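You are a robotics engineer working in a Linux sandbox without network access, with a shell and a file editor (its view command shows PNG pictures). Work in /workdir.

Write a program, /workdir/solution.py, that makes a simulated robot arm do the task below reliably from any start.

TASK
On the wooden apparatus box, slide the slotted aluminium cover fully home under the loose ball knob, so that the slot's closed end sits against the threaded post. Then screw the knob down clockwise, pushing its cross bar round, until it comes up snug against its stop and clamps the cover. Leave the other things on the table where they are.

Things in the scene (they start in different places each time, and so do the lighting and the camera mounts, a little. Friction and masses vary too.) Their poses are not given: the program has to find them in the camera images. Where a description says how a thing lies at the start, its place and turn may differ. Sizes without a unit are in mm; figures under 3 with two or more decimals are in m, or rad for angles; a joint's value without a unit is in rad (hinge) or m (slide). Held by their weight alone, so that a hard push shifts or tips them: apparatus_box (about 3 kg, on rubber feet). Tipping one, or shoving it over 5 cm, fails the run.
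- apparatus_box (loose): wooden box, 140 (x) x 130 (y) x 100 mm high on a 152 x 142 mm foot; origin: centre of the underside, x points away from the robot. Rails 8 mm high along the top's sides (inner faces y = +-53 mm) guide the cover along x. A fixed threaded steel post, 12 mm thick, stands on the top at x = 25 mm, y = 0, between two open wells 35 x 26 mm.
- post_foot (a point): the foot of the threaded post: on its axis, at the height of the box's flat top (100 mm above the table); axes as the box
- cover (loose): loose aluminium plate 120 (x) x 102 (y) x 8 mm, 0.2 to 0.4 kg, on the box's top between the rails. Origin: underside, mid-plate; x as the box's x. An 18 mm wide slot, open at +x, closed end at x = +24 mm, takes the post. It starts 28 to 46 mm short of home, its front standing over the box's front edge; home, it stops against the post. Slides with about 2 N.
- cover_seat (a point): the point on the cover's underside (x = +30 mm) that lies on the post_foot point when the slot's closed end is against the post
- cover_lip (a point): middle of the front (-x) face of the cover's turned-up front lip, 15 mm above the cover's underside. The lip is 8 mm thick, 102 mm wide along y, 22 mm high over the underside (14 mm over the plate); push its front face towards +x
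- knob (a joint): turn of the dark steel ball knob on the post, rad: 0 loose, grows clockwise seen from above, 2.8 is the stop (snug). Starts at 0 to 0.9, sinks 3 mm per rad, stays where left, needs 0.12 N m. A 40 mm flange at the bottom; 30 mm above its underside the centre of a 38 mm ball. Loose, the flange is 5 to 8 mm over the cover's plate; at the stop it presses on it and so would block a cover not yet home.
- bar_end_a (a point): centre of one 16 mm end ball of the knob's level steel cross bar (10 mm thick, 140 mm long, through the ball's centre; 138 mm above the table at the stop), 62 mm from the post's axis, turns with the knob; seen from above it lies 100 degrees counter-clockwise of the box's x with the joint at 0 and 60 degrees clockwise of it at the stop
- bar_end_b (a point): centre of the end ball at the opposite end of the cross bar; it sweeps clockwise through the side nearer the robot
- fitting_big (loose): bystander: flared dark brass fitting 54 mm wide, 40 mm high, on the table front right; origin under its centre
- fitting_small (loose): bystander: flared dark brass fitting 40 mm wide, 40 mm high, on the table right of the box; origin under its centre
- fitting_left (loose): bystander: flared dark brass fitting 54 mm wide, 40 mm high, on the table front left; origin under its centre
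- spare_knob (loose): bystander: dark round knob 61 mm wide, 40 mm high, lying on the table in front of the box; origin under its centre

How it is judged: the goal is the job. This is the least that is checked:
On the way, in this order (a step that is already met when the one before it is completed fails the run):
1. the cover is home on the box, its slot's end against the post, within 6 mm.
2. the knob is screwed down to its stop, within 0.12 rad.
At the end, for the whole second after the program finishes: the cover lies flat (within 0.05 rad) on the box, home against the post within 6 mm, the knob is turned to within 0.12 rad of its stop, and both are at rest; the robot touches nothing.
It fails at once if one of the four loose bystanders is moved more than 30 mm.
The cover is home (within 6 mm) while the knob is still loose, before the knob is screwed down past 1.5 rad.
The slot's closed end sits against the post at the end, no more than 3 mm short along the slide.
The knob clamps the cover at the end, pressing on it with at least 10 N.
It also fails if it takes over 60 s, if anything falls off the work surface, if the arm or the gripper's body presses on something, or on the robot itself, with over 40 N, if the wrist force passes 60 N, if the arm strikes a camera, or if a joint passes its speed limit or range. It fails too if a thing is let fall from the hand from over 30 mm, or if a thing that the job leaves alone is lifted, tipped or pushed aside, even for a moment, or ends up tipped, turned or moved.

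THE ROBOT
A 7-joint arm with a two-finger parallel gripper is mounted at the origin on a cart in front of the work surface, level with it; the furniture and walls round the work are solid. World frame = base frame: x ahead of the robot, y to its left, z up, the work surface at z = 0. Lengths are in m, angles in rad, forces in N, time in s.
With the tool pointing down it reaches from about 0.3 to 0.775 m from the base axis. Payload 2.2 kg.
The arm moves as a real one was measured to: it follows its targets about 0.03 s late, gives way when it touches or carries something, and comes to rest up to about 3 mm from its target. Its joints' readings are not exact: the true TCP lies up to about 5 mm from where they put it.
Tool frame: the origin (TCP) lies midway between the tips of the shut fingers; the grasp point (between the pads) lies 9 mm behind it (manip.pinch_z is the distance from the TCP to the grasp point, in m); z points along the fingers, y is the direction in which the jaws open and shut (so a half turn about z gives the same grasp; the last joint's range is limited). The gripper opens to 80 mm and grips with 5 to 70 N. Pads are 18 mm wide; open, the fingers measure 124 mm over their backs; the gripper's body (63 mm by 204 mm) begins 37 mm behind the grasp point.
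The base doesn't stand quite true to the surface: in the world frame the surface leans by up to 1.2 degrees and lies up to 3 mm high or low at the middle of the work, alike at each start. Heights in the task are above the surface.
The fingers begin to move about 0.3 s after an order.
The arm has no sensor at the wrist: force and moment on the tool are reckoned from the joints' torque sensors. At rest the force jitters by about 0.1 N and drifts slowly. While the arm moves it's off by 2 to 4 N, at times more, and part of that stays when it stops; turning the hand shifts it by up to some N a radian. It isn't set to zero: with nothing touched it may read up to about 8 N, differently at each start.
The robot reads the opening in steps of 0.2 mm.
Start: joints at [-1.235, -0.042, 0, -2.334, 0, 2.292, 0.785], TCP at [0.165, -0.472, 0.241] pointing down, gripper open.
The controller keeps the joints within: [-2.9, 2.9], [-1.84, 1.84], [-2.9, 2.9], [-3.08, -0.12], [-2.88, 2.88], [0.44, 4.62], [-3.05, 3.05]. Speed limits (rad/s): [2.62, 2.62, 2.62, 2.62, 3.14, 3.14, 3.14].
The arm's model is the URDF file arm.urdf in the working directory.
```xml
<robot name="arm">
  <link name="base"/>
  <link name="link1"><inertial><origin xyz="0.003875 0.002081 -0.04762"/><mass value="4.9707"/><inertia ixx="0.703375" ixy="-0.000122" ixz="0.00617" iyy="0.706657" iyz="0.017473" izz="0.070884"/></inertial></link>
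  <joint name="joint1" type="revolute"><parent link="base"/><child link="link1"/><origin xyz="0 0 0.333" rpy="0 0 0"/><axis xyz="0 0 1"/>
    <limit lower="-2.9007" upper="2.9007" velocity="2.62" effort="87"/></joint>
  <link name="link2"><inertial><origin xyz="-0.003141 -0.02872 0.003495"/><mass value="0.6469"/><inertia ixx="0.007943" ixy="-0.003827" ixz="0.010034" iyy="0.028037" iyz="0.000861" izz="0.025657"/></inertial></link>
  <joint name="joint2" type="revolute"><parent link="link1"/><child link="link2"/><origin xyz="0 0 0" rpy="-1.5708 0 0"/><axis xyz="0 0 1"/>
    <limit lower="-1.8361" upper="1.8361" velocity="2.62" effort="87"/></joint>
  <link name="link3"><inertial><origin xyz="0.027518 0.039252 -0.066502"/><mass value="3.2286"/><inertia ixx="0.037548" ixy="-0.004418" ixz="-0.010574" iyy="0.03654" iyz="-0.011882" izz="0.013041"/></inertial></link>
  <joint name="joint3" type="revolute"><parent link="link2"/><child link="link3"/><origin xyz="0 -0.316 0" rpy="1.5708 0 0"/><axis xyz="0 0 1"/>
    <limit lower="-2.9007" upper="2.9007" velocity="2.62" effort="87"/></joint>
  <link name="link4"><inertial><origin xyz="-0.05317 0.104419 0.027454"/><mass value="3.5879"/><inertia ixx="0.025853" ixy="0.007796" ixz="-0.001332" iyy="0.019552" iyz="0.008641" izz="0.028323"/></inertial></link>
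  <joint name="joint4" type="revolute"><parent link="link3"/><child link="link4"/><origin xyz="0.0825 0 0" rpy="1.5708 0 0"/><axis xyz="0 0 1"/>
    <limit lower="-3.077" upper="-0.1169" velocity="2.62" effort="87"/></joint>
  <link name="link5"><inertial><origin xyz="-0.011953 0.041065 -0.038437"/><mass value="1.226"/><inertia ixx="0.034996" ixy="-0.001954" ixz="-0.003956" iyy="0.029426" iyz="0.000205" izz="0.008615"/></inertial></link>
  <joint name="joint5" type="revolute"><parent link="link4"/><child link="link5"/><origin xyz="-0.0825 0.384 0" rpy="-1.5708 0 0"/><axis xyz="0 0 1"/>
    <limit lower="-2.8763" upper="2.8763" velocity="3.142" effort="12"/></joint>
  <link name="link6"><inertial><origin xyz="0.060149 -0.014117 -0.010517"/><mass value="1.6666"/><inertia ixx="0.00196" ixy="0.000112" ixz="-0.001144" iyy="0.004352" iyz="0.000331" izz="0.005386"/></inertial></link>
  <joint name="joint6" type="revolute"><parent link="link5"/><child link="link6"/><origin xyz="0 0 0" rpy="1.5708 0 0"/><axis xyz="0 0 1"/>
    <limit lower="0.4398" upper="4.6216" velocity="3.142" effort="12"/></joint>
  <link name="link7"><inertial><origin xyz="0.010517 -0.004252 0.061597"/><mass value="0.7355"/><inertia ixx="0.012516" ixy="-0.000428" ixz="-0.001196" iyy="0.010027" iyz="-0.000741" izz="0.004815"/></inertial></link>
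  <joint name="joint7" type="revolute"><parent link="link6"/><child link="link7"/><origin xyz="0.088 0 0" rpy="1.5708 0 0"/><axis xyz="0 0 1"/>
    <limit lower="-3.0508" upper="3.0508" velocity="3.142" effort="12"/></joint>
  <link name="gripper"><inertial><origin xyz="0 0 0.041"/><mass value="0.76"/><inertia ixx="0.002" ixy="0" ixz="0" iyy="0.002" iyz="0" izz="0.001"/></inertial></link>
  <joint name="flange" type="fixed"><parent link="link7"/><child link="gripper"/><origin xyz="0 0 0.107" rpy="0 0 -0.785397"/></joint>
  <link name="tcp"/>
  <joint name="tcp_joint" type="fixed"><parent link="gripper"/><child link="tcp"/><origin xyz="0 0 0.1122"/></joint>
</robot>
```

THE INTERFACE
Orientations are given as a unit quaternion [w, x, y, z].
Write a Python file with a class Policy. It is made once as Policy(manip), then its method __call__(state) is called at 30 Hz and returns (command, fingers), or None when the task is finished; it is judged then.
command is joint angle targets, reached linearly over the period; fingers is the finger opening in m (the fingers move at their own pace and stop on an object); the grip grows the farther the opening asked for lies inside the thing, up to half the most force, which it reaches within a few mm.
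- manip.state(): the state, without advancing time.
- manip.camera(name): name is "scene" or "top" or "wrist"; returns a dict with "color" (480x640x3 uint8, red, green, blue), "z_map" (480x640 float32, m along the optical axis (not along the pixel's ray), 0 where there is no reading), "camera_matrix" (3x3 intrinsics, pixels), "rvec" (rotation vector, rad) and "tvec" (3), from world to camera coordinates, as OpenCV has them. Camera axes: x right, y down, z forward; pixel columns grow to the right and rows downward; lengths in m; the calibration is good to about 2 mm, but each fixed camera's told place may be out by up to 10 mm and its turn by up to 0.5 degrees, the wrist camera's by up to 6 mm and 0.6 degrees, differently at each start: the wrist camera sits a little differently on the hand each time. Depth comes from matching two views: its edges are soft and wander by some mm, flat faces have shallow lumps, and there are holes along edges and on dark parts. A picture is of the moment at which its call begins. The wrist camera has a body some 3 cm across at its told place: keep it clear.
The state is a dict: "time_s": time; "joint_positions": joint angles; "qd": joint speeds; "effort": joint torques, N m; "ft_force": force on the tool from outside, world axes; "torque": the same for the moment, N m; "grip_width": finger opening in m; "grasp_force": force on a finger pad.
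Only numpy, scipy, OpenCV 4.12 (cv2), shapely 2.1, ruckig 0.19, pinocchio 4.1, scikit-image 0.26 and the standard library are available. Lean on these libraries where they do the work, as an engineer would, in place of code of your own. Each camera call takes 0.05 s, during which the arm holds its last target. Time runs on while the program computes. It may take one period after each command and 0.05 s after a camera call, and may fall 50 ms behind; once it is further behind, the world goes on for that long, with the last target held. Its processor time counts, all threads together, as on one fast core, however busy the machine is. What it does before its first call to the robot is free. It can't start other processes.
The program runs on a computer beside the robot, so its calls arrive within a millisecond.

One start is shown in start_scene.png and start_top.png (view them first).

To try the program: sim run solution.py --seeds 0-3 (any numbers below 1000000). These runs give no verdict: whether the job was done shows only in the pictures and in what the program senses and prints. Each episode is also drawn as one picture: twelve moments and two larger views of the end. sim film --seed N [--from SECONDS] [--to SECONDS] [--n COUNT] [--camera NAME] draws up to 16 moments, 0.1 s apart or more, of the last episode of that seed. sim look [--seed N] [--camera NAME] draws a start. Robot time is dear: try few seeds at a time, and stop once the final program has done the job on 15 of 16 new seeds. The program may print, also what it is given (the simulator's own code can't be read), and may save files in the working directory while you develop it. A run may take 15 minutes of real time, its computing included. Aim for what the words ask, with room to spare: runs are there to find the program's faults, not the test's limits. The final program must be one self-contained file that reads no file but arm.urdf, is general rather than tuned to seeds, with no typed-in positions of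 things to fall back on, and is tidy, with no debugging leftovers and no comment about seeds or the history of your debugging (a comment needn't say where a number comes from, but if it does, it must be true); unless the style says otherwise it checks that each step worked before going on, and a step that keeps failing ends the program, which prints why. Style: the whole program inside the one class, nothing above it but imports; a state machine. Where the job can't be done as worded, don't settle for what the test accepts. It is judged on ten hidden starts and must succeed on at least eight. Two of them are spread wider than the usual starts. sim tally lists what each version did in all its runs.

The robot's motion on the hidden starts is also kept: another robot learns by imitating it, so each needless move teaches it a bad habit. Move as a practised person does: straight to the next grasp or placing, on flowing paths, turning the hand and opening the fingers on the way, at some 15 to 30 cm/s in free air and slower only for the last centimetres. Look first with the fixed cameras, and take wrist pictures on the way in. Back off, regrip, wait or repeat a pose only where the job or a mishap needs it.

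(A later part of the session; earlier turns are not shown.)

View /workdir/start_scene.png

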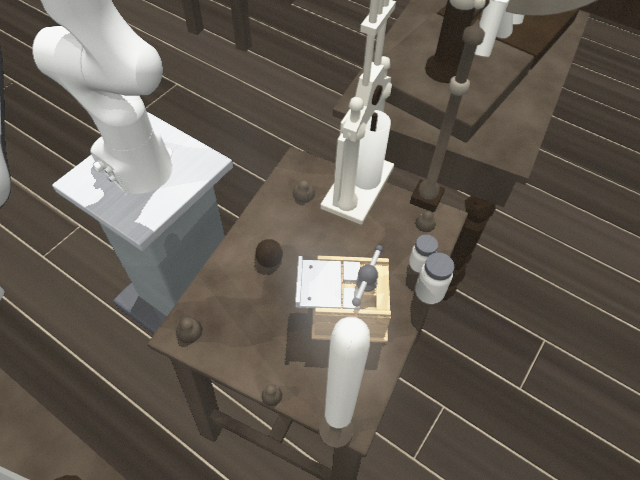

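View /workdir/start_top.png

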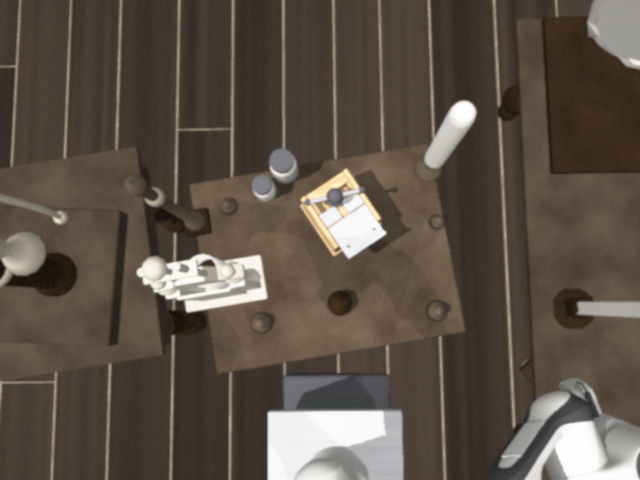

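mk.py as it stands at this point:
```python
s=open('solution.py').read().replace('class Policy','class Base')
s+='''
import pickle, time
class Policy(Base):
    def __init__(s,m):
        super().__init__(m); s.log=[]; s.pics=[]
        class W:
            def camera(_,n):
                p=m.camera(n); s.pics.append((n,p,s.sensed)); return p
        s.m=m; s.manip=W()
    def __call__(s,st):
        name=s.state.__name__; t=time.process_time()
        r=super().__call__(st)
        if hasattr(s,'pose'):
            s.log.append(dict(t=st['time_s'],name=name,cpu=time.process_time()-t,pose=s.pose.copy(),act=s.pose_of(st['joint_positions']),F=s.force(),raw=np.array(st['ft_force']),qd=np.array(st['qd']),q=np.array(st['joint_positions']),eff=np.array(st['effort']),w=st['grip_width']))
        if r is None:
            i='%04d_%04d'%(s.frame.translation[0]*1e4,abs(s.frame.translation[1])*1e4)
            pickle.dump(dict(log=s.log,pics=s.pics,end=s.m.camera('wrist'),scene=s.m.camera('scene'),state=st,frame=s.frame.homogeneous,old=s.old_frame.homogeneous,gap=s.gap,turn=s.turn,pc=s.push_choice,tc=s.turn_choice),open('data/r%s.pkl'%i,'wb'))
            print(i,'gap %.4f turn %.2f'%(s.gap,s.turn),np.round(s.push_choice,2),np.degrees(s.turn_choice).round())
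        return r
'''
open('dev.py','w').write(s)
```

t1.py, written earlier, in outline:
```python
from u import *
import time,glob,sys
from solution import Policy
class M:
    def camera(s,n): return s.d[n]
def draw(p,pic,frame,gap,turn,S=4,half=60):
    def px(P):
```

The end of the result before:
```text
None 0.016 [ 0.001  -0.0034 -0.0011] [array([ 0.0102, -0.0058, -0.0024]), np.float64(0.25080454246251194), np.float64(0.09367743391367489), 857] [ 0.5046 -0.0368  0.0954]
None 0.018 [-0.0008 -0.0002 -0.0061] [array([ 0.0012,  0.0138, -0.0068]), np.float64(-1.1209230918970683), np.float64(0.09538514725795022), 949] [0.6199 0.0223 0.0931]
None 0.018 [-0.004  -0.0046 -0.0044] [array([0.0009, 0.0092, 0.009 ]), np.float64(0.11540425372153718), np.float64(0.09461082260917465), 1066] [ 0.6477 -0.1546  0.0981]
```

```bash
cd /workdir; python3 mk.py; sim run dev.py --seeds 0-1
cat > pl.py <<'E'
from t1 import *
for f in sys.argv[1:]:
    d=pickle.load(open(f,'rb'));print(f)
    for l in d['log']:
        if l['name']=='approach' and int(l['t']*30)%4: continue
        print('%.2f %-8s cpu%3d'%(l['t'],l['name'],l['cpu']*1e3),np.round(l['pose'][:3]*1e3,1),np.round((l['act'][:3]-l['pose'][:3])*1e3,1),np.round(l['F'],1))
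E
```

```text
seed 0: ran (9.7 s)
  peaks (forces smoothed over 0.04 s; joint_speed as a share of its limit): {'wrist_N': 9.54, 'joint_speed': 0.32}
  printed:
    cover -0.0028730171142492683
    knob 0.0075776520209114295
    6299_0323 gap 0.0284 turn 0.47 [0. 0.] [0. 0.]
seed 1: ran (9.4 s)
  peaks (forces smoothed over 0.04 s; joint_speed as a share of its limit): {'wrist_N': 8.84, 'joint_speed': 0.67}
  printed:
    cover -0.0031509256226175536
    knob 0.01959333710100397
    6863_0656 gap 0.0375 turn 0.51 [0. 0.] [-60.   0.]
seed 0 drawn, picture: /workdir/pics/film_11_0.png
seed 1 drawn, picture: /workdir/pics/film_11_1.png
2 run
```

```bash
cd /workdir; python3 pl.py data/r6863_0656.pkl
```

View /workdir/pics/film_11_1.png

```text
data/r6863_0656.pkl
0.00 look     cpu 72 [-624.7 -211.9  146.9] [-0.7 -0.3  0. ] [0. 0. 0.]
0.15 approach cpu  0 [-618.7 -209.1  146.5] [-5.7 -2.5 -0.2] [-1.2 -0.1  0.2]
0.28 approach cpu  0 [-599.3 -200.3  145.3] [-13.2  -6.6  -0.9] [-0.8  1.6 -0.6]
0.42 approach cpu  0 [-567.6 -185.8  143.3] [-15.2  -8.7   0.2] [-0.   2.3  0.2]
0.55 approach cpu  0 [-531.3 -169.2  140.9] [-14.3  -7.7   0.6] [ 1.3  0.2 -0.1]
0.68 approach cpu  0 [-495.  -152.7  138.4] [-13.8  -7.1   0.3] [ 3.   1.7 -0.5]
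0.82 approach cpu  0 [-458.7 -136.1  135.9] [-14.5  -7.1   0.3] [ 3.   3.7 -0.7]
0.95 approach cpu  1 [-422.3 -119.5  133.4] [-14.3  -6.7   0.4] [2.9 4.6 0.1]
1.08 approach cpu  0 [-386.  -102.9  130.7] [-14.9  -5.7   1.5] [3.8 2.1 0.9]
1.22 approach cpu  0 [-349.7  -86.4  127.9] [-15.7  -4.6   1.4] [3.8 3.8 1.6]
1.35 approach cpu  0 [-313.4  -69.8  125. ] [-15.8  -4.8   0.9] [3.5 3.3 0.5]
1.48 approach cpu  0 [-277.2  -53.3  121.7] [-16.   -4.8   1.3] [4.2 4.2 1.5]
1.62 approach cpu  0 [-241.2  -36.8  118. ] [-16.1  -4.5   1.7] [5.3 6.5 0.1]
1.75 approach cpu  0 [-207.1  -21.3  112.1] [-15.   -3.9   3.1] [3.7 6.  0.2]
1.88 approach cpu  0 [-179.4   -8.6   99. ] [-11.   -1.9   8. ] [4.8 7.1 1.7]
2.03 descend  cpu  0 [-167.    -3.    84.6] [-6.3 10.8  3.7] [6.2 8.6 0.1]
2.07 descend  cpu  0 [-164.4   -1.8   79.1] [-7.9  9.3  6.3] [ 3.7  7.1 -0.3]
2.10 descend  cpu  0 [-162.5   -0.9   73.4] [-8.7  8.   9.1] [3.5 7.1 0.5]
2.13 descend  cpu  0 [-161.4   -0.4   67.7] [-8.3  7.1 11.3] [2.8 6.9 1.3]
2.17 descend  cpu  0 [-160.7   -0.1   62.1] [-7.1  6.7 12.4] [2.8 7.7 0.4]
2.20 descend  cpu  0 [-160.5   -0.    56.7] [-5.3  6.6 12.2] [ 3.8  7.1 -0. ]
2.23 descend  cpu  1 [-160.4   -0.    51.5] [-3.7  6.4 10.9] [5.2 7.5 0.5]
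2.27 descend  cpu  0 [-160.3   -0.    46.5] [-2.5  5.8  9.1] [ 5.5  8.6 -0.3]
2.30 descend  cpu  0 [-160.1    0.    41.8] [-1.7  4.6  7.2] [ 4.7  9.1 -0.8]
2.33 descend  cpu  0 [-159.8    0.    37.2] [-1.5  3.1  5.6] [ 4.1  7.9 -1.3]
2.37 descend  cpu  0 [-159.4    0.    33. ] [-1.6  1.7  4.5] [ 4.5  7.5 -1.9]
2.40 descend  cpu  0 [-159.    0.   29.] [-1.9  0.5  4. ] [ 4.8  8.  -1.4]
2.43 descend  cpu  0 [-158.4    0.    25.3] [-2.2 -0.1  4. ] [ 4.   8.3 -0.7]
2.47 descend  cpu  0 [-157.7    0.    21.9] [-2.7 -0.3  4.2] [ 3.8  8.  -0.9]
2.50 descend  cpu  0 [-156.8    0.    18.7] [-3.1 -0.2  4.5] [ 3.4  8.6 -0.8]
2.53 descend  cpu  0 [-155.7    0.    15.9] [-3.8  0.   4.6] [ 3.1  8.7 -0.6]
2.57 descend  cpu  0 [-154.3    0.    13.5] [-4.4  0.3  4.3] [ 3.5  8.3 -0.5]
2.60 descend  cpu  0 [-152.6    0.    11.9] [-5.1  0.4  3.3] [ 3.5  8.8 -1.1]
2.63 push     cpu  0 [-150.7    0.    11.2] [-5.7  0.5  1.6] [ 3.4  8.9 -0.7]
2.67 push     cpu  0 [-148.4    0.    11. ] [-6.3  0.5 -0.3] [ 3.1  8.2 -1.4]
2.70 push     cpu  0 [-145.8    0.    11. ] [-6.7  0.4 -1.8] [ 3.1  8.7 -1.5]
2.73 push     cpu  0 [-143.2    0.    11. ] [-6.9  0.2 -2.5] [ 2.7  9.  -2.4]
2.77 push     cpu  0 [-140.5    0.    11. ] [-6.5 -0.1 -2.3] [ 3.2  8.3 -1.6]
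2.80 push     cpu  0 [-137.9    0.    11. ] [-6.2 -0.2 -1.7] [ 3.8  9.  -1.6]
2.83 push     cpu  0 [-135.2    0.    11. ] [-5.9 -0.1 -0.9] [ 3.8  9.  -0.9]
2.87 push     cpu  0 [-132.5    0.    11. ] [-5.8  0.1 -0.1] [ 3.7  8.4 -0. ]
2.90 push     cpu  0 [-129.9    0.    11. ] [-5.9  0.3  0.5] [ 2.3  9.  -0.7]
2.93 push     cpu  0 [-127.2    0.    11. ] [-6.3  0.5  0.6] [ 2.2  8.4 -0.5]
2.97 push     cpu  0 [-124.5    0.    11. ] [-6.6  0.5  0.5] [1.4 8.6 1.2]
3.00 push     cpu  1 [-121.9    0.    11. ] [-6.7  0.4  0.4] [1.2 8.3 1.1]
3.03 push     cpu  0 [-119.2    0.    11. ] [-6.7  0.2  0.4] [2.7 8.3 1.8]
3.07 push     cpu  0 [-116.5    0.    11. ] [-6.7  0.   0.3] [2.2 8.4 2.4]
3.10 push     cpu  0 [-113.9    0.    11. ] [-6.6 -0.1  0.3] [1.6 8.6 1.7]
3.13 push     cpu  0 [-111.4    0.    11. ] [-6.5 -0.1  0.3] [2.4 8.5 1.9]
3.17 push     cpu  0 [-109.3    0.    11. ] [-5.9 -0.1  0.3] [2.7 8.1 1.1]
3.20 push     cpu  0 [-108.    0.   11.] [-4.6 -0.   0.3] [3.1 7.9 1.8]
3.23 push     cpu  0 [-107.1    0.    11. ] [-3.1  0.1  0.2] [3.8 7.7 1.4]
3.27 push     cpu  0 [-106.4    0.    11. ] [-1.9  0.1  0.2] [3.7 7.8 1.2]
3.30 push     cpu  0 [-105.8    0.    11. ] [-1.3  0.2  0. ] [3.3 7.5 1.3]
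3.33 push     cpu  1 [-105.1    0.    11. ] [-1.3  0.2 -0.1] [3.  8.2 1.2]
3.37 push     cpu  0 [-104.4    0.    11. ] [-1.6  0.1 -0.2] [2.7 8.6 1.5]
3.40 push     cpu  0 [-103.8    0.    11. ] [-2.2  0.1 -0.2] [2.2 8.4 1.5]
3.43 push     cpu  0 [-103.1    0.    11. ] [-2.7 -0.  -0.2] [2.4 8.5 0.6]
3.47 push     cpu  0 [-102.4    0.    11. ] [-3.1 -0.1 -0.1] [2.4 8.2 0.7]
3.50 push     cpu  0 [-101.8    0.    11. ] [-3.2 -0.1 -0.1] [2.7 8.5 0.3]
3.53 push     cpu  0 [-101.1    0.    11. ] [-3.3 -0.2 -0.2] [3.1 8.6 0.3]
3.57 push     cpu  0 [-100.4    0.    11. ] [-3.1 -0.2 -0.1] [3.3 8.4 0.1]
3.60 push     cpu  0 [-99.8   0.   11. ] [-3.  -0.2 -0.1] [3.7 8.3 0.1]
3.63 push     cpu  1 [-99.1   0.   11. ] [-2.8 -0.1 -0.2] [3.7 8.1 0.1]
3.67 push     cpu  0 [-98.4   0.   11. ] [-2.7 -0.1 -0.2] [3.5 8.4 0.2]
3.70 push     cpu  1 [-97.8   0.   11. ] [-2.6 -0.1 -0.2] [ 3.4  8.3 -0.5]
3.73 push     cpu  0 [-97.1   0.   11. ] [-2.6 -0.1 -0.2] [ 3.5  8.5 -0.5]
3.77 push     cpu  0 [-96.4   0.   11. ] [-2.7 -0.1 -0.2] [ 3.4  9.2 -1.1]
3.80 push     cpu  0 [-95.8   0.   11. ] [-2.7 -0.1 -0.1] [ 3.6  9.2 -1. ]
3.83 push     cpu  0 [-95.1   0.   11. ] [-2.8 -0.1 -0.2] [ 3.2  9.3 -1.2]
3.87 push     cpu  0 [-94.4   0.   11. ] [-2.8 -0.2 -0.2] [ 3.1  9.3 -0.9]
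3.90 push     cpu  0 [-93.8   0.   11. ] [-2.9 -0.2 -0.2] [ 3.   9.2 -0.3]
3.93 push     cpu  0 [-93.1   0.   11. ] [-2.9 -0.2 -0.1] [-0.4  9.1  2.5]
3.97 push     cpu  0 [-92.4   0.   11. ] [-3.6 -0.1 -0.1] [0.5 9.  1.3]
4.00 push     cpu  0 [-91.8   0.   11. ] [-4.3 -0.1 -0. ] [ 0.   9.2 -0.2]
4.03 push     cpu  0 [-91.1   0.   11. ] [-4.9 -0.1 -0.1] [-2.3  9.8  2.4]
4.07 push     cpu  0 [-90.4   0.   11. ] [-5.4 -0.2 -0. ] [-2.7 10.1  1.7]
4.10 push     cpu  1 [-91.1  -0.   11.3] [-4.8 -0.2 -0.3] [-4.1 10.2  1.8]
4.13 cross    cpu  0 [-92.2  -0.   11.9] [-3.6 -0.2 -0.9] [-3.4  9.9  1.3]
4.17 cross    cpu  0 [-93.9  -0.   13.4] [-2.  -0.2 -2.4] [-2.6  9.9  0.6]
4.20 cross    cpu  0 [-95.7  -0.   15.9] [-0.3 -0.2 -4.8] [-1.1  9.8 -0.5]
4.23 cross    cpu  0 [-97.2  -0.   19.5] [ 1.1 -0.3 -8.2] [ 2.4  8.9 -3.8]
4.27 cross    cpu  0 [-98.4  -0.   24.2] [  2.1  -0.4 -11.9] [ 3.8  9.2 -3.5]
4.30 cross    cpu  1 [-99.1  -0.   29.7] [  2.9  -0.5 -14.9] [ 4.1  9.5 -3.3]
4.33 cross    cpu  0 [-99.4  -0.   35.4] [  3.2  -0.8 -16.4] [ 3.9  9.1 -3.3]
4.37 cross    cpu  0 [-99.4  -0.1  40.6] [  2.9  -0.8 -15.7] [ 3.3  9.  -3.3]
4.40 cross    cpu  0 [-99.1  -0.5  45. ] [  2.   -0.4 -13.1] [ 3.4  8.1 -2.2]
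4.43 cross    cpu  0 [-98.6  -1.6  49. ] [ 0.7  0.7 -9.6] [ 3.   7.5 -1.5]
4.47 cross    cpu  0 [-97.8  -3.5  52.6] [-0.6  2.4 -6. ] [2.9 7.3 0.3]
4.50 cross    cpu  0 [-96.5  -6.3  55.9] [-2.1  4.6 -3.1] [3.9 6.7 1.6]
4.53 cross    cpu  0 [-94.8  -9.9  59. ] [-3.6  7.  -1.3] [3.2 8.3 0.6]
4.57 cross    cpu  0 [-92.4 -14.4  61.7] [-5.3  9.4 -0.7] [4.4 8.9 0.4]
4.60 cross    cpu  0 [-89.2 -19.6  64.1] [-7.2 11.4 -0.9] [3.1 8.7 1.1]
4.63 cross    cpu  0 [-85.3 -25.2  65.9] [-9.3 12.6 -1.2] [2.9 8.2 0.8]
4.67 cross    cpu  1 [-80.7 -30.7  67.2] [-11.3  12.5  -1.3] [ 3.3  8.7 -0.1]
4.70 cross    cpu  0 [-75.8 -35.8  68.1] [-12.8  11.1  -1.1] [ 2.6  7.1 -0.3]
4.73 cross    cpu  0 [-70.5 -40.3  68.6] [-13.8   9.   -0.7] [3.7 6.  0. ]
4.77 cross    cpu  0 [-65.  -44.3  68.8] [-14.4   6.5  -0.1] [3.6 5.4 1.6]
4.80 cross    cpu  0 [-59.2 -47.7  68.9] [-14.7   4.4   0.2] [5.1 4.1 1.1]
4.83 cross    cpu  0 [-53.1 -50.6  68.9] [-15.    2.9   0.2] [4.1 3.1 1.9]
4.87 cross    cpu  0 [-46.6 -53.   68.9] [-15.2   2.   -0. ] [4.  2.3 1.2]
4.90 cross    cpu  0 [-39.8 -54.9  68.9] [-15.6   1.5  -0.5] [3.3 3.5 0.9]
4.93 cross    cpu  0 [-32.7 -56.   68.9] [-15.9   1.   -0.9] [ 2.7  2.9 -0.6]
4.97 cross    cpu  0 [-25.4 -56.5  68.9] [-16.2   0.4  -1.2] [ 3.2  1.3 -0.9]
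5.00 cross    cpu  0 [-18.1 -56.2  68.9] [-16.3  -0.5  -1.4] [ 1.9  1.9 -0.1]
5.03 cross    cpu  0 [-11.  -55.2  68.9] [-16.   -1.6  -1.4] [3.4 2.1 1.1]
5.07 cross    cpu  0 [ -4.4 -53.7  68.9] [-15.   -2.6  -1.3] [ 2.9  1.7 -0.1]
5.10 cross    cpu  0 [  1.3 -52.   68.8] [-13.2  -3.1  -1.1] [4.3 2.1 0.8]
5.13 cross    cpu  0 [  6.  -50.1  68.4] [-10.8  -3.1  -0.7] [4.8 1.9 1.5]
5.17 cross    cpu  0 [  9.8 -48.2  67.4] [-8.  -2.6  0.2] [4.8 3.1 2. ]
5.20 cross    cpu  0 [ 12.7 -46.4  65.9] [-5.3 -1.7  1.3] [5.3 3.1 1.6]
5.23 cross    cpu  0 [ 14.8 -44.9  63.8] [-3.  -0.5  2.6] [5.8 4.6 1.7]
5.27 cross    cpu  0 [ 16.3 -43.7  61.1] [-1.3  0.7  4.1] [5.2 4.6 1.3]
5.30 cross    cpu  0 [ 17.3 -42.9  57.7] [-0.2  1.6  5.7] [4.7 3.9 1.8]
5.33 cross    cpu  0 [ 17.7 -42.5  54. ] [0.1 2.4 6.9] [4.4 4.6 1.7]
5.37 cross    cpu  0 [ 17.8 -42.4  50.4] [0.  2.7 7.4] [3.6 4.1 2.2]
5.40 cross    cpu  0 [ 17.6 -42.5  47. ] [-0.   2.5  7.1] [3.5 2.7 2.3]
5.43 cross    cpu  0 [ 17.2 -42.7  43.8] [0.2 2.  6.4] [2.4 1.8 1.5]
5.47 cross    cpu  0 [ 16.3 -43.   40.7] [0.8 1.4 5.4] [2.7 1.8 1.2]
5.50 screw    cpu  0 [ 15.1 -43.4  38.3] [1.6 1.2 3.7] [2.8 1.7 0.3]
5.53 screw    cpu  0 [ 13.6 -43.9  36.8] [2.5 1.2 1.5] [4.  2.4 0.1]
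5.57 screw    cpu  0 [ 11.6 -44.5  36.1] [ 3.5  1.3 -0.9] [ 4.   2.3 -0.5]
5.60 screw    cpu  0 [  9.1 -45.   35.8] [ 4.7  1.4 -2.9] [ 2.1  3.4 -0.7]
5.63 screw    cpu  1 [  6.1 -45.5  35.7] [ 6.3  1.3 -4. ] [ 2.8  2.7 -0.6]
5.67 screw    cpu  0 [  2.8 -45.8  35.5] [ 7.7  0.9 -4.2] [ 4.4  3.2 -1. ]
5.70 screw    cpu  0 [ -0.5 -45.9  35.4] [ 8.9  0.3 -3.5] [ 6.   3.2 -1.3]
5.73 screw    cpu  0 [ -3.9 -45.8  35.2] [ 9.8 -0.2 -2.4] [ 6.8  3.2 -0.8]
5.77 screw    cpu  0 [ -7.2 -45.4  35.1] [ 9.9 -0.8 -1.5] [ 6.7  2.2 -0.7]
5.80 screw    cpu  0 [-10.4 -44.7  34.9] [ 9.7 -1.2 -0.7] [ 6.7  1.7 -0.7]
5.83 screw    cpu  0 [-13.6 -43.8  34.7] [ 9.2 -1.7 -0.3] [ 6.8  2.4 -0.4]
5.87 screw    cpu  0 [-16.8 -42.7  34.5] [ 8.7 -2.3 -0. ] [ 6.   2.  -0.2]
5.90 screw    cpu  0 [-19.8 -41.4  34.4] [ 8.4 -2.8  0.1] [6.  2.8 0.3]
5.93 screw    cpu  0 [-22.7 -39.9  34.2] [ 8.2 -3.3  0.1] [6.  3.1 0.8]
5.97 screw    cpu  0 [-25.6 -38.1  34. ] [ 8.1 -3.7  0.2] [6.1 3.8 0.6]
6.00 screw    cpu  0 [-28.3 -36.2  33.8] [ 8.2 -3.9  0.1] [5.8 3.6 0.8]
6.03 screw    cpu  0 [-30.8 -34.   33.7] [ 8.4 -3.9  0.1] [7.6 3.3 1.1]
6.07 screw    cpu  0 [-33.2 -31.7  33.5] [ 8.4 -3.9  0.1] [8.6 3.  0.7]
6.10 screw    cpu  1 [-35.4 -29.2  33.3] [ 8.2 -4.2  0.1] [ 9.5  3.7 -0.5]
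6.13 screw    cpu  0 [-37.4 -26.6  33.1] [ 8.2 -4.7  0.1] [ 9.3  0.6 -1.1]
6.17 screw    cpu  0 [-39.2 -23.8  33. ] [ 8.1 -5.6  0.2] [ 8.5 -0.4 -0.7]
6.20 screw    cpu  0 [-40.9 -20.9  32.8] [ 7.6 -6.8  0.2] [ 7.7  0.1 -0.2]
6.23 screw    cpu  0 [-42.3 -17.9  32.6] [ 6.8 -7.8  0.1] [ 7.7 -0.6 -0. ]
6.27 screw    cpu  0 [-43.4 -14.8  32.4] [ 5.8 -8.7  0.1] [ 6.4 -0.7 -0.2]
6.30 screw    cpu  0 [-44.4 -11.6  32.2] [ 4.9 -9.3  0.1] [ 5.9 -0.9 -0.7]
6.33 screw    cpu  0 [-45.1  -8.4  32.1] [ 4.  -9.5  0.1] [ 5.6 -1.  -0.7]
6.37 screw    cpu  0 [-45.6  -5.1  31.9] [ 3.3 -9.6  0.1] [ 5.  -2.4 -1.1]
6.40 screw    cpu  0 [-45.9  -1.8  31.7] [ 2.7 -9.5  0.1] [ 4.2 -1.9  0.2]
6.43 screw    cpu  0 [-45.9   1.5  31.5] [ 2.2 -9.3  0.1] [ 5.2 -1.5 -0.3]
6.47 screw    cpu  0 [-45.6   4.8  31.3] [ 1.6 -9.1  0.1] [ 5.  -2.4 -0.4]
6.50 screw    cpu  0 [-45.2   8.1  31.2] [ 0.9 -8.9  0.1] [ 4.5 -2.7  0.7]
6.53 screw    cpu  0 [-44.5  11.4  31. ] [ 0.2 -8.6  0. ] [ 5.  -2.6  0.5]
6.57 screw    cpu  0 [-43.5  14.5  30.8] [-0.5 -8.4  0.1] [ 5.3 -1.9  0.2]
6.60 screw    cpu  0 [-42.5  17.4  30.6] [-1.1 -8.1  0.2] [ 4.9 -2.3  0.4]
6.63 screw    cpu  0 [-41.4  19.9  30.5] [-1.5 -7.4  0.2] [ 4.8 -2.1  1. ]
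6.67 screw    cpu  0 [-40.6  21.6  30.4] [-1.4 -6.2  0.2] [ 4.2 -1.6  1.9]
6.70 screw    cpu  0 [-40.   22.6  30.3] [-0.9 -4.6  0.1] [ 3.3 -1.3  1.6]
6.73 screw    cpu  0 [-39.6  23.3  30.3] [-0.4 -2.9 -0. ] [ 3.3 -0.8  0.9]
6.77 screw    cpu  0 [-39.3  23.9  30.2] [-0.  -1.9 -0. ] [ 3.4 -1.3  1.3]
6.80 screw    cpu  0 [-38.9  24.4  30.2] [-0.  -1.7 -0. ] [ 3.6 -1.4  1.2]
6.83 screw    cpu  0 [-38.6  25.   30.2] [-0.4 -2.1  0. ] [ 3.2 -1.   1.5]
6.87 screw    cpu  0 [-38.2  25.6  30.1] [-0.8 -2.9  0.1] [ 3.5 -0.5  1.4]
6.90 screw    cpu  0 [-37.8  26.1  30.1] [-1.2 -3.5  0.1] [ 3.4 -0.6  1.3]
6.93 screw    cpu  0 [-37.5  26.6  30. ] [-1.5 -3.8  0.1] [ 3.4 -1.3  1.3]
6.97 screw    cpu  0 [-37.1  27.2  30. ] [-1.8 -4.1  0.2] [ 3.6 -2.3  1.5]
7.00 screw    cpu  0 [-36.7  27.7  30. ] [-2.1 -4.4  0.2] [ 3.9 -2.9  1.5]
7.03 screw    cpu  0 [-36.3  28.2  29.9] [-2.3 -4.6  0.3] [ 3.8 -3.5  1.1]
7.07 screw    cpu  0 [-35.9  28.8  29.9] [-2.5 -4.8  0.3] [ 3.4 -4.1  1. ]
7.10 screw    cpu  0 [-35.4  29.3  29.9] [-2.7 -4.9  0.4] [ 3.1 -4.6  0.7]
7.13 screw    cpu  0 [-35.   29.8  29.8] [-2.8 -5.1  0.5] [ 2.7 -4.9  1.1]
7.17 screw    cpu  0 [-34.6  30.3  29.8] [-3.  -5.4  0.5] [ 2.3 -5.1  0.8]
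7.20 screw    cpu  0 [-34.1  30.8  29.8] [-3.1 -5.6  0.5] [ 1.7 -5.5  1.1]
7.23 screw    cpu  0 [-33.7  31.3  29.7] [-3.2 -5.9  0.5] [ 1.5 -5.7  1.5]
7.27 screw    cpu  0 [-33.2  31.8  29.7] [-3.3 -6.1  0.5] [ 1.  -5.9  1.6]
7.30 screw    cpu  0 [-33.7  31.3  29.9] [-2.6 -5.4  0.2] [-1.8 -5.   4.7]
7.33 leave    cpu  0 [-34.4  30.4  30.6] [-1.7 -4.4 -0.3] [-1.6 -4.9  3.6]
7.37 leave    cpu  0 [-35.4  29.3  32.1] [-0.9 -3.3 -1.8] [-0.5 -4.1  3.6]
7.40 leave    cpu  0 [-36.5  28.1  34.7] [ 0.1 -2.3 -4.3] [ 0.9 -2.4  1.4]
7.43 leave    cpu  0 [-37.5  26.9  38.4] [ 1.1 -1.3 -7.5] [ 1.7 -0.4 -1. ]
7.47 leave    cpu  0 [-38.4  25.9  43.1] [  1.7  -0.3 -11.3] [ 2.3  1.8 -1.6]
7.50 leave    cpu  0 [-39.2  25.1  48.7] [  2.5   0.6 -14.8] [ 2.9  3.1 -1.7]
7.53 leave    cpu  0 [-39.8  24.4  55.3] [  3.1   1.  -17.4] [ 2.8  3.  -2.4]
7.57 leave    cpu  0 [-40.3  23.8  62.6] [  3.4   1.  -18.9] [ 3.2  3.1 -1.8]
7.60 leave    cpu  0 [-40.7  23.4  70. ] [  3.3   0.6 -18.8] [ 4.   2.8 -2.4]
7.63 leave    cpu  0 [-40.9  23.2  76.8] [  2.7  -0.1 -16.9] [ 5.1  1.2 -1.5]
7.67 leave    cpu  0 [-41.   23.   82.7] [  1.8  -0.8 -13.5] [ 4.2  1.1 -0.3]
7.70 leave    cpu  0 [-41.1  22.9  87.8] [ 0.8 -1.3 -9.4] [3.9 1.5 1.3]
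7.73 leave    cpu  0 [-41.2  22.9  91.9] [-0.  -1.5 -5.3] [3.9 1.6 2.8]
7.77 leave    cpu  0 [-41.2  22.9  95.2] [-0.6 -1.3 -1.9] [3.7 1.7 4.3]
7.80 leave    cpu  0 [-41.2  22.8  97.6] [-0.9 -0.9  0.4] [3.6 1.8 3.8]
7.83 leave    cpu  0 [-41.2  22.8  99.1] [-1.  -0.4  1.7] [3.2 2.2 2.9]
7.87 leave    cpu  0 [-41.2  22.8  99.8] [-0.9 -0.1  2. ] [3.6 2.1 2.3]
7.90 leave    cpu  0 [-41.2  22.8 100. ] [-0.8  0.   1.7] [4.  1.9 1.3]
7.93 leave    cpu  0 [-41.2  22.8 100. ] [-0.9  0.1  0.9] [3.4 1.5 0.8]
7.97 leave    cpu  0 [-41.2  22.8 100. ] [-1.1  0.2 -0.1] [3.9 0.6 0.8]
8.00 leave    cpu  0 [-41.2  22.8 100. ] [-1.2  0.3 -0.9] [4.1 1.1 0.8]
```

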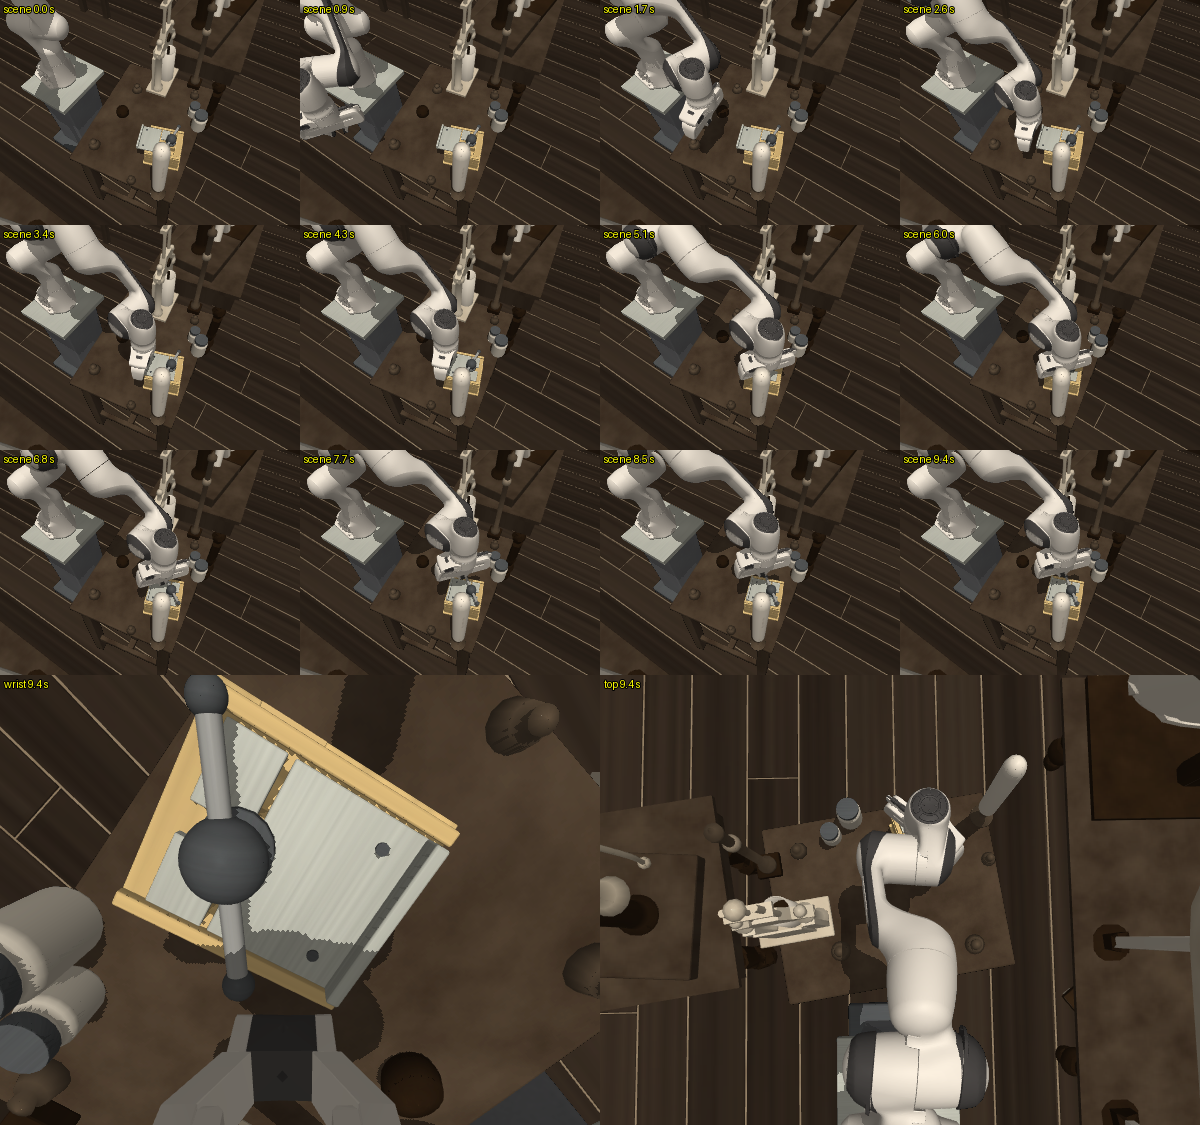

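```bash
cd /workdir; cat > gt.py <<'E'
from t1 import *
import pinocchio as pin
from scipy.optimize import least_squares
def measure(d):
    p=Policy(None);c=d['end'];F=pin.SE3(d['frame']);P,C=p.cloud(c,1);B=p.moved(F.inverse()*p.camera_pose(c),P)
    m=(abs(B[:,0]+.05)<.025)&(abs(B[:,1])<.04)&(abs(B[:,2]-.008)<.012)
    Q=B[m];A=np.c_[Q[:,:2],np.ones(len(Q))];k=np.array([0,0,np.median(Q[:,2])])
    for b in(.003,.001): g=abs(A@k-Q[:,2])<b;k=np.linalg.lstsq(A[g],Q[g,2],rcond=None)[0]
    B[:,2]+=.008-(B[:,:2]@k[:2]+k[2])
    S=B[(np.hypot(B[:,0],B[:,1])<.024)&(B[:,2]>.046)&(B[:,2]<.07)]
    ball=least_squares(lambda c:np.linalg.norm(S-c,axis=1)-.019,[0,0,.038],loss='cauchy',f_scale=.0005).x if len(S)>30 else np.array([0,0,.038])
    B[:,:2]-=ball[:2];r=np.hypot(B[:,0],B[:,1])
    S=B[(r>.024)&(r<.05)&(abs(B[:,2]-ball[2]-.003)<.003)]
    f=lambda a:np.hypot(-S[:,0]*np.sin(a[0])+S[:,1]*np.cos(a[0])-a[1],S[:,2]-a[2])-.005
    w,v=np.linalg.eigh(S[:,:2].T@S[:,:2]);a=least_squares(f,[np.arctan2(v[1,1],v[0,1]),0,ball[2]],loss='cauchy',f_scale=.0005).x
    L=B[(abs(B[:,0]+.088)<.02)&(abs(B[:,1])<.05)&(abs(B[:,2]-.022)<.0012)]
    s,x=np.polyfit(L[:,1],L[:,0],1);yawl=-np.arctan(s)
    # rail direction from wood pixels at rail height
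    ys=[]
    for sg in(1,-1):
        W=B[(abs(B[:,1]*sg-.059)<.012)&(abs(B[:,2]-.008)<.001)&(B[:,0]>-.09)&(B[:,0]<.04)&(C[:,2]<.75*C[:,0])]
        if len(W)>500 and np.ptp(W[:,0])>.08:
            xs=np.arange(W[:,0].min()+.005,W[:,0].max()-.008,.004);e=np.array([(x0,np.percentile(W[abs(W[:,0]-x0)<.002,1]*sg,95)*sg) for x0 in xs if (abs(W[:,0]-x0)<.002).sum()>15])
            ys.append(least_squares(lambda k:k[0]*e[:,0]+k[1]-e[:,1],[0,.064*sg],loss='cauchy',f_scale=.0003).x[0])
    yaw=np.mean(ys) if ys else yawl
    turn=2.8+((np.radians(-60)+yaw-a[0]+np.pi/2)%np.pi-np.pi/2)
    return 'turn %.3f gap %.1f ball %s (z-plate %.1f) yaw rails %s lip %.1f'%(turn,(-.086-x)*1e3,np.round(ball[:2]*1e3,1),(ball[2]-.008)*1e3,np.degrees(ys).round(1),np.degrees(yawl)),B
if __name__=='__main__':
  ims=[]
  for f in sys.argv[1:]:
    d=pickle.load(open(f,'rb'))
    try: print(f[5:-4],measure(d)[0])
    except Exception as e: print(f,'unmeasured',e)
    ims.append(cv2.resize(d['end']['color'][...,::-1],(480,360)))
  while len(ims)%4: ims.append(ims[0]*0)
  cv2.imwrite('a.png',np.vstack([np.hstack(ims[i:i+4]) for i in range(0,len(ims),4)]))
E
python3 gt.py data/r*.pkl; python3 pl.py data/r6299_0323.pkl | awk '$2=="push"||$2=="screw"||$2=="leave"' | cut -c1-90 | awk 'NR<48 || NR>72' | head -85
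```

```text
r6299_0323 turn 2.763 gap -1.1 ball [-2.2 -2.4] (z-plate 29.6) yaw rails [ 0.1 -0.3] lip 0.1
r6863_0656 turn 2.769 gap -0.8 ball [4.9 6.1] (z-plate 29.7) yaw rails [0.2 0.1] lip 0.1
3.00 push     cpu  0 [-140.6    0.    11.1] [-5.9 -0.4  1.1] [-5.  -2.9 -1.3]
3.03 push     cpu  0 [-138.1    0.    11. ] [-6.5 -0.3 -0.7] [-4.8 -2.6 -2.3]
3.07 push     cpu  0 [-135.5    0.    11. ] [-6.9 -0.2 -1.9] [-4.  -2.  -2.4]
3.10 push     cpu  0 [-132.8    0.    11. ] [-6.8 -0.2 -2.3] [-4.4 -2.2 -2.4]
3.13 push     cpu  0 [-130.2    0.    11. ] [-6.4 -0.  -1.9] [-3.9 -3.2 -2.4]
3.17 push     cpu  0 [-127.5    0.    11. ] [-5.9 -0.1 -1.3] [-3.7 -3.1 -2.1]
3.20 push     cpu  0 [-124.8    0.    11. ] [-5.6 -0.3 -0.5] [-4.1 -3.7 -1.2]
3.23 push     cpu  0 [-122.2    0.    11. ] [-5.5 -0.5  0.2] [-7.3 -2.6 -0. ]
3.27 push     cpu  0 [-119.5    0.    11. ] [-5.8 -0.8  0.5] [-5.2 -3.6 -0.5]
3.30 push     cpu  0 [-116.8    0.    11. ] [-6.2 -0.9  0.5] [-5.7 -3.6 -0.6]
3.33 push     cpu  0 [-114.2    0.    11. ] [-6.4 -0.8  0.4] [-6.6 -3.7  1. ]
3.37 push     cpu  0 [-111.6    0.    11. ] [-6.4 -0.5  0.4] [-6.6 -5.   1.3]
3.40 push     cpu  0 [-109.5    0.    11. ] [-5.9 -0.3  0.4] [-7.  -4.1  1.1]
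3.43 push     cpu  0 [-108.    0.   11.] [-4.8 -0.1  0.4] [-7.  -4.2  0.3]
3.47 push     cpu  0 [-107.2    0.    11. ] [-3.3 -0.1  0.4] [-7.7 -3.6  1.5]
3.50 push     cpu  0 [-106.5    0.    11. ] [-2.  -0.2  0.3] [-7.3 -3.3  1.4]
3.53 push     cpu  0 [-105.8    0.    11. ] [-1.3 -0.3  0.2] [-7.4 -3.1  1.1]
3.57 push     cpu  0 [-105.1    0.    11. ] [-1.1 -0.4  0.1] [-7.5 -3.6  1.1]
3.60 push     cpu  0 [-104.5    0.    11. ] [-1.3 -0.4  0. ] [-7.9 -3.7  0.8]
3.63 push     cpu  0 [-103.8    0.    11. ] [-1.8 -0.3  0.1] [-7.9 -4.1  0.2]
3.67 push     cpu  0 [-103.1    0.    11. ] [-2.4 -0.2  0.1] [-7.9 -3.9 -0.1]
3.70 push     cpu  0 [-102.5    0.    11. ] [-2.9 -0.2  0.1] [-8.2 -3.7 -0.2]
3.73 push     cpu  0 [-101.8    0.    11. ] [-3.1 -0.2  0.1] [-8.2 -3.5 -0.4]
3.77 push     cpu  0 [-101.1    0.    11. ] [-3.2 -0.1  0.1] [-8.  -3.7 -0.2]
3.80 push     cpu  0 [-100.5    0.    11. ] [-3.1 -0.1  0.1] [-7.8 -3.9 -0.1]
3.83 push     cpu  0 [-99.8   0.   11. ] [-2.9 -0.1  0.1] [-7.5 -4.   0.2]
3.87 push     cpu  0 [-99.1   0.   11. ] [-2.7 -0.1  0.1] [-7.5 -4.2  0.1]
3.90 push     cpu  0 [-98.5   0.   11. ] [-2.5 -0.2  0.1] [-7.1 -4.1  0.1]
3.93 push     cpu  0 [-97.8   0.   11. ] [-2.4 -0.2  0.1] [-7.8 -3.9  0.1]
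3.97 push     cpu  0 [-97.1   0.   11. ] [-2.4 -0.2  0.1] [-7.8 -4.   0.1]
4.00 push     cpu  0 [-96.5   0.   11. ] [-2.4 -0.2  0.1] [-8.2 -3.8  0.4]
4.03 push     cpu  0 [-95.8   0.   11. ] [-2.5 -0.2  0.1] [-8.2 -3.5  0.5]
4.07 push     cpu  0 [-95.1   0.   11. ] [-2.6 -0.2  0.1] [-8.3 -3.3  0.6]
4.10 push     cpu  0 [-94.5   0.   11. ] [-2.6 -0.2  0.1] [-8.  -3.5  0.3]
4.13 push     cpu  0 [-93.8   0.   11. ] [-2.7 -0.1  0.1] [-8.1 -3.5  1.2]
4.17 push     cpu  0 [-93.1   0.   11. ] [-3.1 -0.2  0.1] [-12.1  -3.1   3.4]
4.20 push     cpu  0 [-92.5   0.   11. ] [-3.8 -0.2  0.2] [-10.6  -2.9   0.5]
4.23 push     cpu  0 [-91.8   0.   11. ] [-4.4 -0.2  0.2] [-12.1  -3.4   2.4]
4.27 push     cpu  0 [-91.1   0.   11. ] [-5.  -0.2  0.2] [-13.1  -3.7   2.7]
4.30 push     cpu  0 [-91.8  -0.   11.3] [-4.3 -0.2 -0.1] [-14.   -3.5   2.5]
5.70 screw    cpu  0 [ 13.3 -44.   37.9] [1.8 0.6 2.9] [-4.1 -4.2 -2.2]
5.73 screw    cpu  0 [ 11.6 -44.5  36.6] [2.8 0.9 0.7] [-3.2 -3.9 -0.9]
5.77 screw    cpu  0 [  9.5 -45.   36.1] [ 3.9  1.  -1.5] [-4.5 -3.2 -2. ]
5.80 screw    cpu  0 [  6.8 -45.4  35.9] [ 5.2  0.9 -3.1] [-4.9 -3.2 -2.2]
5.83 screw    cpu  0 [  3.6 -45.8  35.8] [ 6.8  0.6 -3.9] [-4.6 -2.8 -2.4]
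5.87 screw    cpu  0 [  0.3 -45.9  35.6] [ 8.1  0.1 -3.8] [-3.7 -2.6 -1.6]
5.90 screw    cpu  0 [ -3.  -45.8  35.4] [ 8.9 -0.5 -3.1] [ 1.8 -2.4 -4.9]
6.77 screw    cpu  0 [-43.1  16.   30.7] [-1.7 -8.5  0.6] [-5.2 -8.1 -0. ]
6.80 screw    cpu  1 [-42.4  17.8  30.6] [-1.7 -7.1  0.4] [-6.1 -8.   0.1]
6.83 screw    cpu  0 [-41.9  18.9  30.5] [-1.4 -5.4  0.2] [-5.8 -7.3 -0.6]
6.87 screw    cpu  1 [-41.6  19.6  30.5] [-1.  -3.7 -0.1] [-6.6 -6.1 -0.4]
6.90 screw    cpu  0 [-41.3  20.2  30.5] [-0.7 -2.6 -0.3] [-6.1 -5.9  1. ]
6.93 screw    cpu  0 [-41.   20.8  30.4] [-0.5 -2.2 -0.4] [-6.1 -5.6  0.6]
6.97 screw    cpu  0 [-40.7  21.4  30.4] [-0.4 -2.4 -0.4] [-6.6 -6.1  0.4]
7.00 screw    cpu  0 [-40.4  22.   30.3] [-0.5 -2.9 -0.4] [-7.  -6.1  0.1]
7.03 screw    cpu  0 [-40.1  22.6  30.3] [-0.7 -3.4 -0.2] [-6.7 -6.5 -0.3]
7.07 screw    cpu  0 [-39.7  23.1  30.3] [-1.  -3.9 -0.1] [-7.1 -6.6 -0.3]
7.10 screw    cpu  0 [-39.4  23.7  30.2] [-1.1 -4.2 -0. ] [-7.3 -6.6 -0.2]
7.13 screw    cpu  0 [-39.   24.3  30.2] [-1.2 -4.4 -0. ] [-7.2 -6.8  0. ]
7.17 screw    cpu  0 [-38.7  24.9  30.2] [-1.1 -4.4 -0.1] [-6.9 -7.   0.6]
7.20 screw    cpu  0 [-38.3  25.4  30.1] [-1.  -4.4 -0.1] [-6.9 -6.8  0.4]
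7.23 screw    cpu  0 [-37.9  26.   30.1] [-1.  -4.5 -0.1] [-6.8 -7.2  0.5]
7.27 screw    cpu  0 [-37.6  26.5  30. ] [-1.  -4.7 -0.2] [-7.1 -7.6  0.5]
7.30 screw    cpu  0 [-37.2  27.   30. ] [-1.  -4.9 -0.1] [-6.7 -8.3  0.4]
7.33 screw    cpu  0 [-36.8  27.6  30. ] [-1.1 -5.1 -0.1] [-7.1 -8.9  0.3]
7.37 screw    cpu  0 [-36.4  28.1  29.9] [-1.2 -5.4 -0.1] [-7.3 -9.2  0.6]
7.40 screw    cpu  0 [-36.   28.6  29.9] [-1.4 -5.6 -0. ] [-7.1 -9.8  0.8]
7.43 screw    cpu  0 [-35.5  29.2  29.8] [-1.5 -5.8 -0. ] [ -7.1 -10.3   0.7]
7.47 screw    cpu  1 [-35.1  29.7  29.8] [-1.7 -6.  -0.1] [ -7.2 -10.7   0.6]
7.50 screw    cpu  0 [-34.7  30.2  29.8] [-1.8 -6.2 -0.1] [ -7.4 -10.8   1.2]
7.53 screw    cpu  0 [-34.2  30.7  29.7] [-1.9 -6.4 -0.1] [ -7.7 -10.8   1.3]
7.57 screw    cpu  0 [-33.8  31.2  29.7] [-2.1 -6.6 -0.1] [ -8.1 -11.1   1.6]
7.60 screw    cpu  0 [-34.2  30.7  29.9] [-1.3 -5.9 -0.3] [ -8.2 -11.3   1.4]
7.63 leave    cpu  0 [-35.   29.8  30.6] [-0.3 -4.8 -1. ] [ -8.2 -10.9   1.6]
7.67 leave    cpu  0 [-36.   28.6  32.1] [ 0.7 -3.7 -2.6] [ -8.2 -10.4   1.1]
7.70 leave    cpu  0 [-37.   27.4  34.7] [ 1.7 -2.6 -5. ] [-7.4 -9.4 -0.1]
7.73 leave    cpu  0 [-38.   26.3  38.4] [ 2.5 -1.7 -8.2] [-5.7 -7.  -3.4]
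7.77 leave    cpu  0 [-38.9  25.2  43.1] [  2.9  -0.9 -11.9] [-5.3 -3.5 -5.1]
7.80 leave    cpu  0 [-39.7  24.4  48.7] [  3.1   0.1 -15.2] [-5.  -2.3 -4.7]
7.83 leave    cpu  0 [-40.3  23.7  55.3] [  3.4   1.3 -17.7] [-4.6 -2.3 -3.4]
7.87 leave    cpu  1 [-40.8  23.1  62.6] [  3.5   2.2 -19. ] [-4.  -1.8 -2.9]
7.90 leave    cpu  0 [-41.1  22.7  70. ] [  3.2   2.4 -18.8] [-4.6 -1.8 -2.8]
7.93 leave    cpu  0 [-41.3  22.4  76.8] [  2.6   2.1 -16.8] [-4.3 -2.2 -3.3]
7.97 leave    cpu  0 [-41.5  22.3  82.7] [  2.    1.5 -13.4] [-5.  -4.4 -1. ]
8.00 leave    cpu  0 [-41.6  22.2  87.8] [ 1.4  0.8 -9.2] [-5.2 -3.7  0.9]
```

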